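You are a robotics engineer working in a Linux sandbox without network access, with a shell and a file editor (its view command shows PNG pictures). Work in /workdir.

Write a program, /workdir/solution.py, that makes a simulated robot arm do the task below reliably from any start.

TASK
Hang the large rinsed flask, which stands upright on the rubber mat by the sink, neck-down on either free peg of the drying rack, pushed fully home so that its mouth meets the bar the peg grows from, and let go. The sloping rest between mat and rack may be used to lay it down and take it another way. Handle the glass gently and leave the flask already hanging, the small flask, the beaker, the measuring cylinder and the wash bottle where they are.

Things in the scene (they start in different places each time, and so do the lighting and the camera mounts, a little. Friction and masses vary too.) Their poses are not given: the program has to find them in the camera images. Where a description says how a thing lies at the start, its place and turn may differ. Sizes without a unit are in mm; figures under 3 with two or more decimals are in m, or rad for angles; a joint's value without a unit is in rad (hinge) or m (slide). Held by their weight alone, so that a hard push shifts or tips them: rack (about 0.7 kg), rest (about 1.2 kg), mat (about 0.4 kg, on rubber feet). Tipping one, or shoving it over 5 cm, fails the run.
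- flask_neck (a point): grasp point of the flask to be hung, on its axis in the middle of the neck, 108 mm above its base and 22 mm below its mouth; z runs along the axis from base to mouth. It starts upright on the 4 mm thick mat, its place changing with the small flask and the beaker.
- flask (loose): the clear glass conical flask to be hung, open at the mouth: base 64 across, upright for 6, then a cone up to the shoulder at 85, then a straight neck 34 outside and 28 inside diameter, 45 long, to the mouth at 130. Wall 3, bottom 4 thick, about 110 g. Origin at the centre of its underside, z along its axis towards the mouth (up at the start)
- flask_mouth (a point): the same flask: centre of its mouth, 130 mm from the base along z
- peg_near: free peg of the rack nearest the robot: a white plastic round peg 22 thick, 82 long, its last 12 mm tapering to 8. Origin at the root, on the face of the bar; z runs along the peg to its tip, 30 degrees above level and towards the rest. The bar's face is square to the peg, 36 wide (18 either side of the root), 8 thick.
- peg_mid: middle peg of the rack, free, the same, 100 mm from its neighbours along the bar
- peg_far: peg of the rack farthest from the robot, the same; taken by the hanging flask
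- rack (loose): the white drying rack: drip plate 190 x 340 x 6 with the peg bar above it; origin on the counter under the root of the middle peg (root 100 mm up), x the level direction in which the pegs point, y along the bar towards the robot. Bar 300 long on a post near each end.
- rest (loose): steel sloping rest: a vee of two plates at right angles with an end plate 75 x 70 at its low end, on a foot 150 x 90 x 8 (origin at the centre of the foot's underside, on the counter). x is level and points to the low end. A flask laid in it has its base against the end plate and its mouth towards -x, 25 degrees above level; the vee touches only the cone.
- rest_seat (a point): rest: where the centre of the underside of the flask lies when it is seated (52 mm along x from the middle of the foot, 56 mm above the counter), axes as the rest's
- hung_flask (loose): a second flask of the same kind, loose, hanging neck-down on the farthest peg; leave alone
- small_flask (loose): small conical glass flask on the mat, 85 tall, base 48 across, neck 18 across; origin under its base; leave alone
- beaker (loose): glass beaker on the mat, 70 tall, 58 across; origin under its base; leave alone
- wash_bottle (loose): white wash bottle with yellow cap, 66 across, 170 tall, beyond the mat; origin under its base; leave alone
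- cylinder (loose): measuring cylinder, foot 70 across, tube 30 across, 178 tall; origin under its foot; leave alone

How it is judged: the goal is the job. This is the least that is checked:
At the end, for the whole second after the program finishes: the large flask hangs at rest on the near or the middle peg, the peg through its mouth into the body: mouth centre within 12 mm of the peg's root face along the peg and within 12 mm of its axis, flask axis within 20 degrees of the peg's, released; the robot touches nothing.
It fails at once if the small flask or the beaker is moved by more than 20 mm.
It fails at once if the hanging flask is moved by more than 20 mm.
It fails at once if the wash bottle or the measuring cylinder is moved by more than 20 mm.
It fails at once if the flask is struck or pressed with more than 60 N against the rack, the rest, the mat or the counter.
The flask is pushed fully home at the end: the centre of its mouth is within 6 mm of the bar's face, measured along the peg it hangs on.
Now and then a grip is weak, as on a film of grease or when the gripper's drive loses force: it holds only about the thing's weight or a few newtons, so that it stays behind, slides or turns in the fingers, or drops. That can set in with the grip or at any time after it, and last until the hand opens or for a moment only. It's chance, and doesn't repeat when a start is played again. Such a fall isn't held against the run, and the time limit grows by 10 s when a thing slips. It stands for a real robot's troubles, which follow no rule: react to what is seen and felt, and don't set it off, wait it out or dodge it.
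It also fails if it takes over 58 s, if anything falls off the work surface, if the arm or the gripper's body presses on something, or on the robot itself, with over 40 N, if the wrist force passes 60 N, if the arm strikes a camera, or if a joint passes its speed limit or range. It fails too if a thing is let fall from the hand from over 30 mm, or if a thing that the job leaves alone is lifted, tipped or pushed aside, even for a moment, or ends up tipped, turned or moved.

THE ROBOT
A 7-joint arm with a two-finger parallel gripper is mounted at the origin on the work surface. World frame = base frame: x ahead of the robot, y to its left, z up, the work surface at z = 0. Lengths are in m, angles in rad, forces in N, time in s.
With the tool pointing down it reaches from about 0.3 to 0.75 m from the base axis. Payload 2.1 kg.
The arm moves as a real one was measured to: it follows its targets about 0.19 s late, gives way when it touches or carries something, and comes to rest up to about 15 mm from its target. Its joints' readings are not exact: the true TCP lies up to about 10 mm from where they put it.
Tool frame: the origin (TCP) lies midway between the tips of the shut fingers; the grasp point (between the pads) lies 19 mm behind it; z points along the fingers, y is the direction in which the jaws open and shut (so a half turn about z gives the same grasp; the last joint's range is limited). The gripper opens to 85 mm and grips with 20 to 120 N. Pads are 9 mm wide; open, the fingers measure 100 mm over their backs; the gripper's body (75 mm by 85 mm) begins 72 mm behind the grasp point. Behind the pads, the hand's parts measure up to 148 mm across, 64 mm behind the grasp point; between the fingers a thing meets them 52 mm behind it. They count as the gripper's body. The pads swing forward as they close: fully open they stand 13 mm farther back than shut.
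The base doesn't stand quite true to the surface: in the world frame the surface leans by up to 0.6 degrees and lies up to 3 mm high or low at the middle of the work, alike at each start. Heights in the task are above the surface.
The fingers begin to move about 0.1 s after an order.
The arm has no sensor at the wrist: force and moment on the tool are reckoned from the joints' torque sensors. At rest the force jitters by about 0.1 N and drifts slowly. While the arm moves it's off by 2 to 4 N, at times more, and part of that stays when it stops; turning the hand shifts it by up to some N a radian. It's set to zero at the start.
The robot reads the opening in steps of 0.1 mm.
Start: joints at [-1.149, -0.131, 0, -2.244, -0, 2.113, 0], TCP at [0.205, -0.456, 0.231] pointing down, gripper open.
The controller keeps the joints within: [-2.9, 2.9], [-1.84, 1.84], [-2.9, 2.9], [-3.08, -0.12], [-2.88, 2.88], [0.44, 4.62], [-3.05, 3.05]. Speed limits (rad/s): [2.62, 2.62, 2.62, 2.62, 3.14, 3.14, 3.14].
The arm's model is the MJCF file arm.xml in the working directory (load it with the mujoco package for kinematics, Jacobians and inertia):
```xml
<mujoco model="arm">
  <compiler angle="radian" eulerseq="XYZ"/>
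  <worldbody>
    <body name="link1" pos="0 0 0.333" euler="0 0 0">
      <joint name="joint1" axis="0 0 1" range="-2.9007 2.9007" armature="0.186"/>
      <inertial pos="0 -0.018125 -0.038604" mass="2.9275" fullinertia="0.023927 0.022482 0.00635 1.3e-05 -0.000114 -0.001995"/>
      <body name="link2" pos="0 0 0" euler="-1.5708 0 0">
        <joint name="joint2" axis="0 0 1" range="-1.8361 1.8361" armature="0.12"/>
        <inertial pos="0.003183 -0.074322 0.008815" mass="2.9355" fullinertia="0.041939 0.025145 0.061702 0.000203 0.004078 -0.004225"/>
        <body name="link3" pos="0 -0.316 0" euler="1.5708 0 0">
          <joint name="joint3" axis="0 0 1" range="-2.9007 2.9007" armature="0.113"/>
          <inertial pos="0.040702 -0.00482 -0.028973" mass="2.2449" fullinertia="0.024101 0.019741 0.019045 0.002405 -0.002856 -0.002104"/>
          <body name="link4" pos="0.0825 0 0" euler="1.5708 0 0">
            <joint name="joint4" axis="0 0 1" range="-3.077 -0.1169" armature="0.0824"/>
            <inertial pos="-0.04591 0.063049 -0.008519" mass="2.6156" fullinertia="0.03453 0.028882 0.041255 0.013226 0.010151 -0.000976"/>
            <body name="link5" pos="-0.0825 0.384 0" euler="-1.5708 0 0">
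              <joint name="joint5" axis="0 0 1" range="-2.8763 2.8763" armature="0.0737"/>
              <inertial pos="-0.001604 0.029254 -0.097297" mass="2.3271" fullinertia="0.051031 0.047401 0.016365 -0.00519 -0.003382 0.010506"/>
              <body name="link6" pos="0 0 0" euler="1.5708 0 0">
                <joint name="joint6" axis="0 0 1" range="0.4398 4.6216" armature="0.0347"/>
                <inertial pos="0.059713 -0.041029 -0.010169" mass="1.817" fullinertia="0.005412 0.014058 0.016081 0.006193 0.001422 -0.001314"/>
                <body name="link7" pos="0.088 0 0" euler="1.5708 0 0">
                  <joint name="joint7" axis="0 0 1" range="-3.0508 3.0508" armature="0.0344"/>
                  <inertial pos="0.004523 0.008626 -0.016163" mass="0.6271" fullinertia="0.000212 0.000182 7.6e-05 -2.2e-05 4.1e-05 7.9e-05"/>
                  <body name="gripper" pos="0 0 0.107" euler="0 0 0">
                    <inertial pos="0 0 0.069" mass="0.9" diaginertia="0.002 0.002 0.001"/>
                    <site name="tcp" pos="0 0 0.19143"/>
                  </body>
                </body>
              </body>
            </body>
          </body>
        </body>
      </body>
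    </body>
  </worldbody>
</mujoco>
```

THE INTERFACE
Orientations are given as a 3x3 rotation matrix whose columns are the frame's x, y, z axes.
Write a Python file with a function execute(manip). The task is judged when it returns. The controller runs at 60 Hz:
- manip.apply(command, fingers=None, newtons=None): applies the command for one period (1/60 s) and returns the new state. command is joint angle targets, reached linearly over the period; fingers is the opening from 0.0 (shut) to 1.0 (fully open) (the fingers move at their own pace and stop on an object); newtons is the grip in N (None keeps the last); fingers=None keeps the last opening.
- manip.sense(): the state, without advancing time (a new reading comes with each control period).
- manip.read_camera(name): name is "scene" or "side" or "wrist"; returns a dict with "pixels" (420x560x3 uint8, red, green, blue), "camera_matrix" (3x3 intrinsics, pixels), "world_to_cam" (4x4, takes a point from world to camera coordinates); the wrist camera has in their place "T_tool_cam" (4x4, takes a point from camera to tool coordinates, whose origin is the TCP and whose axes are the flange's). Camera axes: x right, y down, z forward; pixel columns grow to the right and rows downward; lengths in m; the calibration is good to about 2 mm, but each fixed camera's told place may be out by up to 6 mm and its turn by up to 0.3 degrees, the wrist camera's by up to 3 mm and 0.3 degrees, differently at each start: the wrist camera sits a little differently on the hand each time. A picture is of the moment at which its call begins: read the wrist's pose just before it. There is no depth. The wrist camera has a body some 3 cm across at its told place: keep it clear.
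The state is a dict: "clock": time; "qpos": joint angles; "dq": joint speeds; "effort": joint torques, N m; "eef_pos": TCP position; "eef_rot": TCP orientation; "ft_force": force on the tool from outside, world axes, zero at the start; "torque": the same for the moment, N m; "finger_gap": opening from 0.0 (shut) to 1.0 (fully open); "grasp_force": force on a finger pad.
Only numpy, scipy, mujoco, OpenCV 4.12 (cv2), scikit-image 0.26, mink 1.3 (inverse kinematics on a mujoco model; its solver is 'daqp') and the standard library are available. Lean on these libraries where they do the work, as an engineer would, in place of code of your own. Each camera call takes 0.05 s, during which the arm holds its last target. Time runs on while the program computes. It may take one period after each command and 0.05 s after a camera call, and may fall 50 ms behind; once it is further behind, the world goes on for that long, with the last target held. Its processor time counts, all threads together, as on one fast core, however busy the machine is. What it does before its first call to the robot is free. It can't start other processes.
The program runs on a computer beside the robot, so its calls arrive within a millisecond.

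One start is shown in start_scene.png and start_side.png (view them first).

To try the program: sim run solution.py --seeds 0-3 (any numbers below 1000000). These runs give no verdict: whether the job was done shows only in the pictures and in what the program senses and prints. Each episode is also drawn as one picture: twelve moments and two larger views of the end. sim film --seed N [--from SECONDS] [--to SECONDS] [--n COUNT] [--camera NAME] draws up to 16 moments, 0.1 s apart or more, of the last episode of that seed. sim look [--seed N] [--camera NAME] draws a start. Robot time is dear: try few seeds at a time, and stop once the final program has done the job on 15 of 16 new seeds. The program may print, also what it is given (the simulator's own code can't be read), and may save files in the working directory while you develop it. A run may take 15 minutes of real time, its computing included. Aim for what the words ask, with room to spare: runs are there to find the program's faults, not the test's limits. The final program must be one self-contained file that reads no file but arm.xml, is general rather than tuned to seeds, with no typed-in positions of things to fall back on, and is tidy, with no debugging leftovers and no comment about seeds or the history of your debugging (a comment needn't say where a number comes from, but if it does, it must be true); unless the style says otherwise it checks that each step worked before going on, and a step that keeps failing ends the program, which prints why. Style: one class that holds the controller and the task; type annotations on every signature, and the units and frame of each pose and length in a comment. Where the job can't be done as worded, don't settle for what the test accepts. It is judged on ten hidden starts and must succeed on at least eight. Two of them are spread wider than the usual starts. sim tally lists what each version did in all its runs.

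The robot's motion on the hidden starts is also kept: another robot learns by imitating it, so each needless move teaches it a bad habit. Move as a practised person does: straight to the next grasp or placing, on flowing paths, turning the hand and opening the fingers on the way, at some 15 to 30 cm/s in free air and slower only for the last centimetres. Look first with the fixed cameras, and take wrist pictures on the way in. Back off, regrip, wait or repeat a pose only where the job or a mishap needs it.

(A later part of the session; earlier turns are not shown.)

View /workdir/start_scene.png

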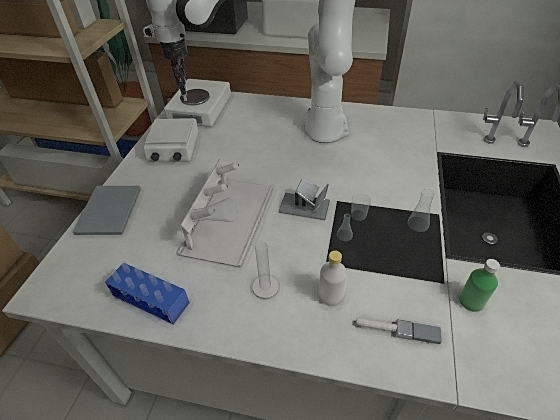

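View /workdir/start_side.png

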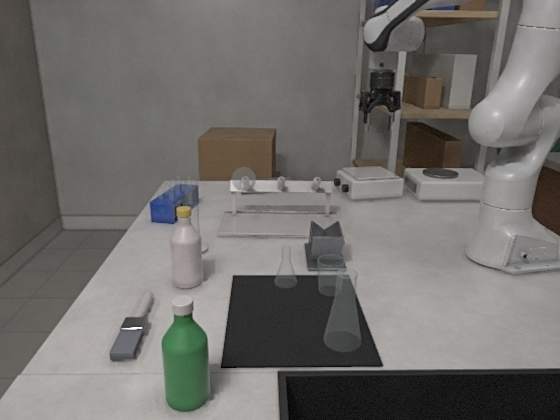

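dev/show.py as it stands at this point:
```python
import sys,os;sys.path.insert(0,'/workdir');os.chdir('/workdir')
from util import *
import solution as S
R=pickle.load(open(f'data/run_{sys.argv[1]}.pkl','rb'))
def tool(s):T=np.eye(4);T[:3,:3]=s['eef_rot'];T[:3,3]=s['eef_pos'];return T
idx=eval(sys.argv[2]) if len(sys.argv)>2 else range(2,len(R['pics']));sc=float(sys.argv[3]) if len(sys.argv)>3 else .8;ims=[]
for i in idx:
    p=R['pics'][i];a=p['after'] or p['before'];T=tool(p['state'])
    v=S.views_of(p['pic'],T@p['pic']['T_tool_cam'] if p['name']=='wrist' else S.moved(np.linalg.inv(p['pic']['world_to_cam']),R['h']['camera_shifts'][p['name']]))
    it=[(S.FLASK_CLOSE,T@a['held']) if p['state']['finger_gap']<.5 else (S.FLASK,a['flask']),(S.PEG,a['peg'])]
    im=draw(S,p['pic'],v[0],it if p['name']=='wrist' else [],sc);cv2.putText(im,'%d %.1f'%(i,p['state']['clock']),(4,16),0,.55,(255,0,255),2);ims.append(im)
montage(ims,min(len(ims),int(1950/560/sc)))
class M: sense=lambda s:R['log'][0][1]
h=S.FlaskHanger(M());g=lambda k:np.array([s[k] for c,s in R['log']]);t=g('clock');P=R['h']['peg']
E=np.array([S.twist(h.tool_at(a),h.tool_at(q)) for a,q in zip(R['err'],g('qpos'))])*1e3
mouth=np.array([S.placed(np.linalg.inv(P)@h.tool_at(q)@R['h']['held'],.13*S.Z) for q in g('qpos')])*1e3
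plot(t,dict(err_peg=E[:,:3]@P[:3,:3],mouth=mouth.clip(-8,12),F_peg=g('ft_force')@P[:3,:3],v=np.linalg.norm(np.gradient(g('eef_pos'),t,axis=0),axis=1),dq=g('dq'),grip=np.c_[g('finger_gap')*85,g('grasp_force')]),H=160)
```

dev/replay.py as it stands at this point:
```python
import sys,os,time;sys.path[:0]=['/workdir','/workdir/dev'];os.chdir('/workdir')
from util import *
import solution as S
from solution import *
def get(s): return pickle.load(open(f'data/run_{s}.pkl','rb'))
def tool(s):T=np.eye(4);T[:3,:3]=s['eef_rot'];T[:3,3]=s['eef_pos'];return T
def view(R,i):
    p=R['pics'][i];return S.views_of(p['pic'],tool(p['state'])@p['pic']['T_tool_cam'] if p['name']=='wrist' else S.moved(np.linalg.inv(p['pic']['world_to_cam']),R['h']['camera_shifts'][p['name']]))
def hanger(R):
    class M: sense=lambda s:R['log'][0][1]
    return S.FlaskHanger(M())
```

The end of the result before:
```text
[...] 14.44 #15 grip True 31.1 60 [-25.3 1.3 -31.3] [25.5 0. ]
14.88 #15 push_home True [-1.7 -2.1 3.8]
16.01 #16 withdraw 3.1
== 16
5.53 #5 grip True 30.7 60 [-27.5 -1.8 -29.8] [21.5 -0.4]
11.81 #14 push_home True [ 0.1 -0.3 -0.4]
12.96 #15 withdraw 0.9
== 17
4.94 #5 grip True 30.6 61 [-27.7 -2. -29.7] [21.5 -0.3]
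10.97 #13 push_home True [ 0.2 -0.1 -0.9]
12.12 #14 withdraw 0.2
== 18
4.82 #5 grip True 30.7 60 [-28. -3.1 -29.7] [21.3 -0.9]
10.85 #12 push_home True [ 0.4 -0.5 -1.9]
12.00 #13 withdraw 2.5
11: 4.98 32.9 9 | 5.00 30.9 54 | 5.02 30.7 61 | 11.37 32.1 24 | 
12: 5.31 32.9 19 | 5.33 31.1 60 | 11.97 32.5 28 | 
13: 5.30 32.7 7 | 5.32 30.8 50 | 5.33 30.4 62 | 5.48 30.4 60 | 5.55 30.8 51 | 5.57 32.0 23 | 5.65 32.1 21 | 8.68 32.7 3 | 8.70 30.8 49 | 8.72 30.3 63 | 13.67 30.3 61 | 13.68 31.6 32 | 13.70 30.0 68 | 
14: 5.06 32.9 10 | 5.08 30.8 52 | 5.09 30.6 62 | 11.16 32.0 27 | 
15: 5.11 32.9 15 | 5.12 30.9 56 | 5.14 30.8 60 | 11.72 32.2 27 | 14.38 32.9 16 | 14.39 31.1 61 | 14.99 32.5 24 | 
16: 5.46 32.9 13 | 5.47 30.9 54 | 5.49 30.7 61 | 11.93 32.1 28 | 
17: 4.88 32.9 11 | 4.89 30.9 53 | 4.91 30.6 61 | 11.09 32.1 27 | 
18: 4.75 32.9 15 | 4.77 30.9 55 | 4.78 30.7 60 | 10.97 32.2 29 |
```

```bash
cd /workdir/dev; sim tally | tail -2 | head -1; sed -n '/8.75/,$p' ../data/run_13.txt | tail -22 | cut -c1-90; python show.py 13 "[18,19,22]" 1.0; python -c "
from replay import *
ims=[]
for s,i in ((15,14),(15,16),(17,14),(16,15)):
    R=get(s);p=R['pics'][i];ims.append(draw(S,p['pic'],view(R,i)[0],[(FLASK,p['after']['flask']),(PEG_AND_BAR,p['after']['peg'])],2.2,(60,330,160,370)))
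montage(ims,4,'pics/w.png')"
```

View /workdir/pics/z.png

View /workdir/pics/p.png

View /workdir/pics/w.png

```text
version 13, dev/run.py: 8 runs, on seeds 11-18; peak wrist force 6 N, highest fall 4 mm, largest shift of a thing to be left alone 5 mm
11.30 #14 sight_held True [-27.4  -4.4 -28.7] [21.3 -1.4] 0.53 17ms
11.93 #15 sight_held True [-27.4  -4.4 -28.7] [21.3 -1.4] 0.51 18ms
11.93 #15 sight_peg True [ 357.4 -203.6  140.6] [85. 30.] 0.86 27ms
12.10 #16 sight_held True [-27.4  -4.4 -28.7] [21.3 -1.4] 0.53 16ms
12.10 #16 sight_peg True [ 357.1 -206.1  142.1] [85.7 30. ] 0.89 29ms
12.23 #17 sight_held True [-27.4  -4.4 -28.7] [21.3 -1.4] 0.51 16ms
12.23 #17 sight_peg True [ 357.2 -206.2  142.3] [85.7 30.1] 0.86 29ms
12.58 #17 carry True [ 0.3 -0.1 94.8] 800ms
12.58 #18 sight_held True [-27.4  -4.4 -28.7] [21.3 -1.4] 0.5 19ms
12.58 #18 sight_peg True [ 357.2 -206.3  142.4] [85.7 30.1] 0.85 38ms
12.58 #18 line_up True 67ms
14.07 #18 push_home False [-1.5 -0.5 28.6] 175ms
15.33 #19 sight_held False [-16.4  -4.2 -25.3] [35.9 -1.2] 0.47 86ms
15.33 #19 sight_peg False [ 357.3 -206.   142.4] [85.5 30.1] 0.36 34ms
15.94 #20 sight_held True [-16.4  -4.2 -25.3] [35.9 -1.2] 0.46 18ms
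15.94 #20 sight_peg False [ 357.5 -205.3  142.3] [85.3 30.1] 0.34 41ms
16.49 #21 sight_held True [-16.4  -4.2 -25.3] [35.9 -1.2] 0.46 18ms
16.49 #21 sight_peg True [ 356.7 -196.9  141.9] [84.4 30.1] 0.82 38ms
17.19 #22 sight_held True [-16.4  -4.2 -25.3] [35.9 -1.2] 0.47 18ms
17.19 #22 sight_peg False [ 356.7 -196.8  142. ] [84.1 30.1] 0.82 36ms
17.73 #23 sight_held False [-16.2  -4.  -24.9] [35.9 -1.1] 0.46 99ms
17.73 #23 sight_peg True [ 356.7 -196.5  141.8] [84.  30.1] 0.69 36ms
```

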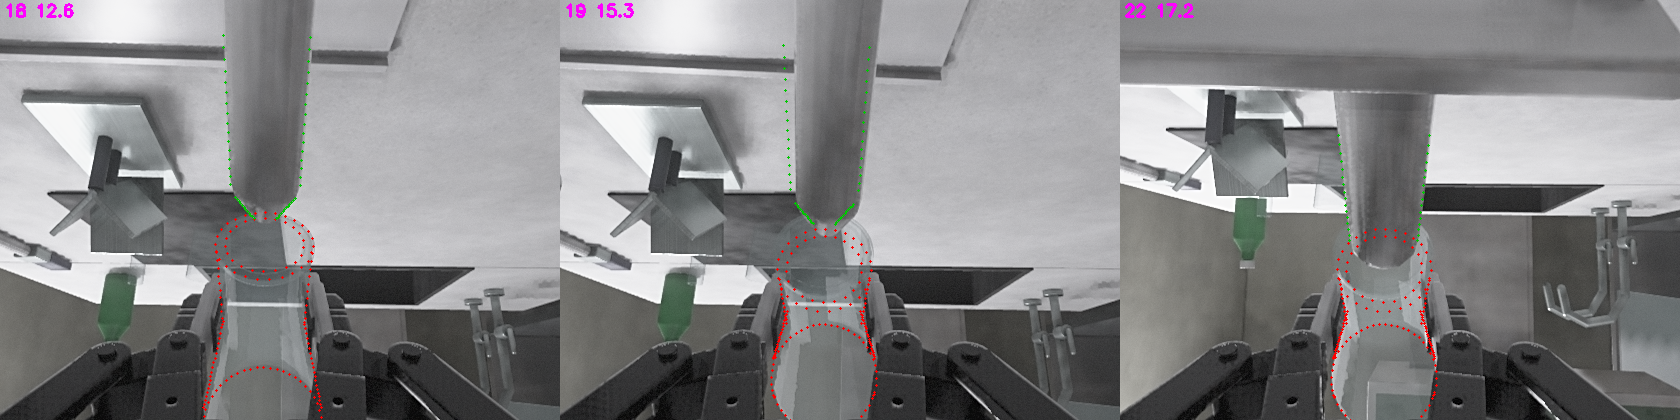

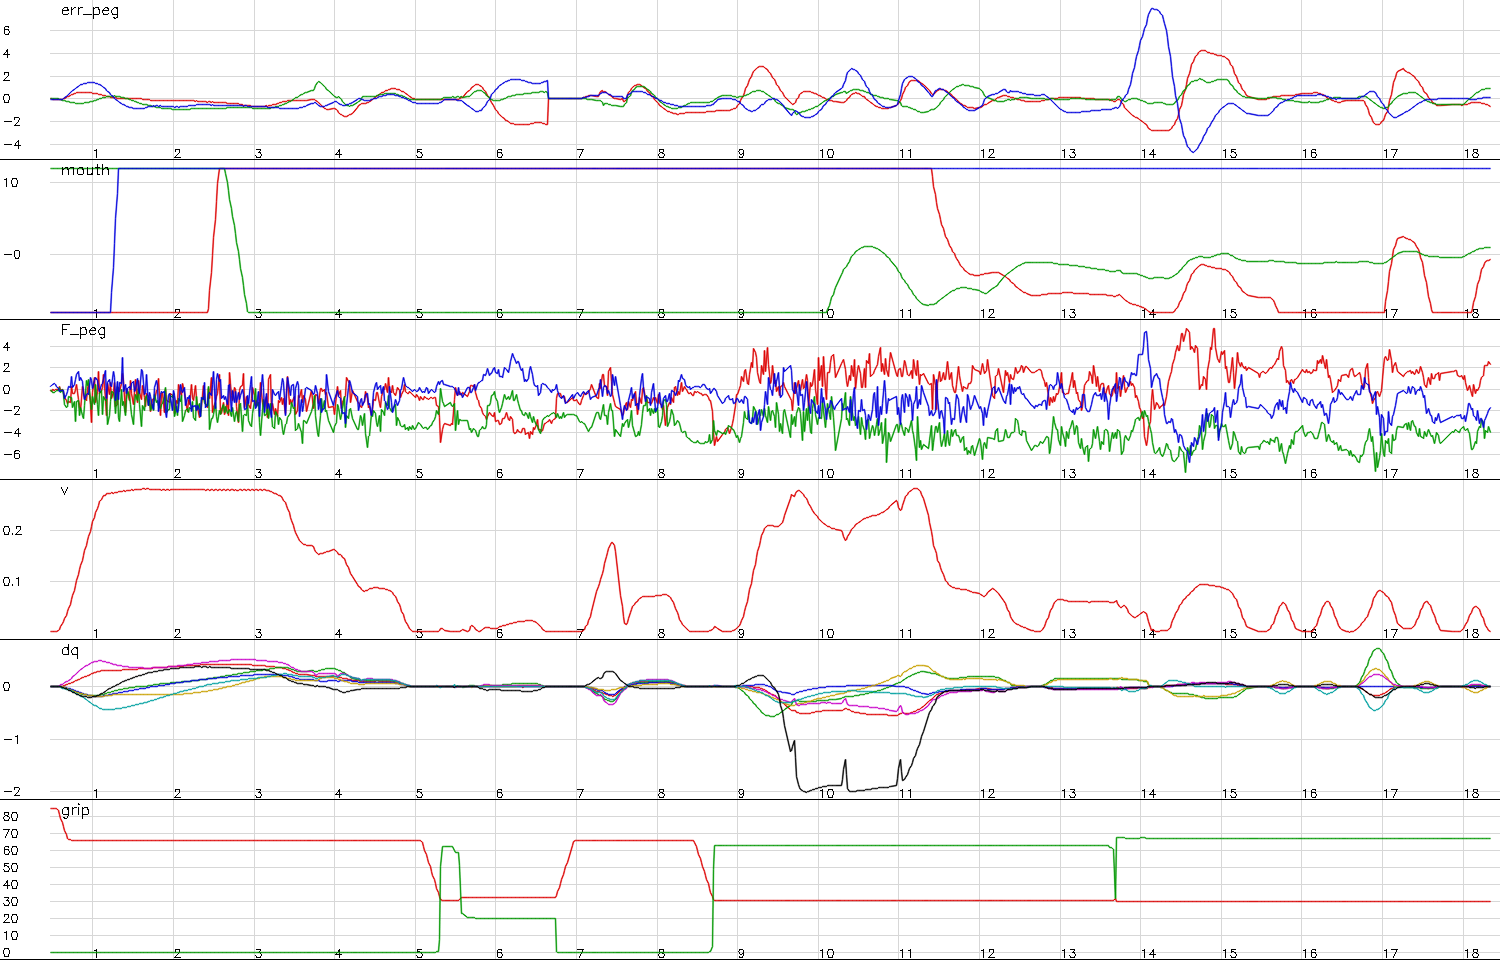

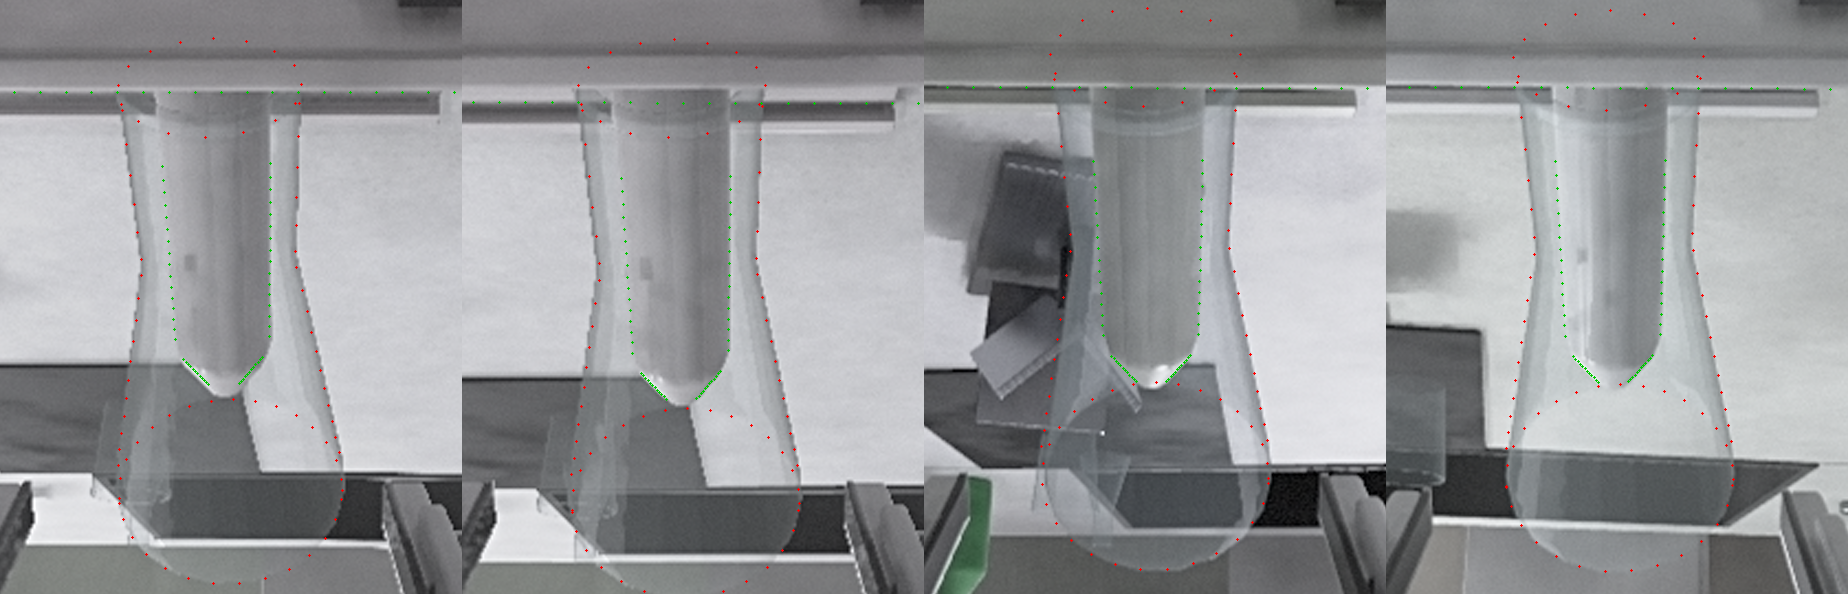

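```bash
cd /workdir/dev; cp ../data/run_13.pkl ../data/run_jam.pkl; cat > t8.py <<'E'
from replay import *
np.set_printoptions(precision=1)
def pads(g,back): return joined([panel(frame(np.array([0,s*g/2,-back]),-s*Y,Z),.038,.009,.003) for s in (-1,1)])
for s in [5,7,8,9,11,12,13,14,15,16,17,18]:
    R=get(s);h=hanger(R);o=[]
    for i in (2,3):
        p=R['pics'][i];T=tool(p['state']);v=view(R,i)
        q=scan(pads(.066,.0265),[moved(T,d) for d in lattice((T[:3,2],.004,.002))],lattice((T[:3,0],.005,.001),(T[:3,1],.006,.001)),v[:1],np.diag([.002]*3+[0]*3));o+=[(np.linalg.inv(T)@q)[:3,3]*1e3]
    g=lambda k:np.array([x[k] for c,x in R['log']]);t=g('clock');tx=R['text']
    tm=lambda w:[float(l.split()[0]) for l in tx if w in l][0]
    k=np.where((t>tm('line_up'))&(t<tm('push_home')-.4))[0];P=R['h']['peg']
    E=np.array([(h.tool_at(R['log'][j][1]['qpos'])-h.tool_at(R['err'][j]))[:3,3] for j in k])@P[:3,:3]*1e3
    f=g('grasp_force')[(t>=tm(' grip ')-.01)&(t<tm('push_home'))]
    print(s,*o,(placed(R['pics'][5]['after']['held'],GRIP_HEIGHT*Z)*1e3)[1].round(1),'lag',E.min(0),E.max(0),'dF',abs(f-f[0]).max().round(2))
E
python t8.py
```

```text
5 [-2.4 -3.2  0.8] [-2.9 -3.3 -4.7] -3.1 lag [-0.1 -0.4 -1. ] [0.1 0.2 0.4] dF 0.16
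7 [-0.3 -1.9 -0.5] [ 0.1 -1.7 -0.2] -1.3 lag [-0.3 -0.2 -0.8] [0.  0.1 0.5] dF 0.18
8 [-3.  -1.9 -2.4] [-1.3 -1.9 -3.2] -1.3 lag [-1.7  0.2  0.3] [0.7 0.6 1. ] dF 2.79
9 [ 3.9 -5.2  2.6] [ 2.3 -5.   2.2] -3.5 lag [-0.3 -0.3 -0.9] [0.3 0.2 0.4] dF 61.42
11 [ 0.1 -3.  -4.9] [-0.4 -3.2 -4.9] -3.5 lag [-0.1 -0.2 -0.9] [0.3 0.3 0.3] dF 0.21
12 [-1.5 -2.1 -5.1] [-1.5 -2.3 -3.4] -2.0 lag [-0.4 -0.2 -0.9] [0.2 0.3 0.4] dF 0.27
13 [-1.2 -4.3 -3.3] [-1.9 -4.  -2.9] -3.8 lag [-0.2 -0.1 -1.2] [0.1 0.2 0.4] dF 62.15
14 [-5.6 -5.  -1.9] [-4.9 -5.2 -2.5] -2.9 lag [-0.2 -0.3 -0.6] [0.1 0.2 0.1] dF 0.22
15 [-2.   0.8 -4.1] [-2.5 -0.  -3.4] 0.6 lag [-0.9 -0.2 -0.9] [-0.1  0.  -0.2] dF 0.16
16 [ 0.9 -2.1 -1.9] [ 0.5 -2.2 -1.6] -1.6 lag [-0.3 -0.2 -0.8] [0.1 0.3 0.3] dF 0.17
17 [-4.9 -2.1 -1.4] [-3.6 -1.5 -3.3] -1.8 lag [-0.3 -0.2 -1. ] [0.1 0.3 0.4] dF 0.15
18 [ 1.  -2.8 -1.1] [ 1.  -2.8 -2.3] -2.7 lag [-0.5 -0.  -1. ] [0.2 0.1 0.5] dF 0.16
```

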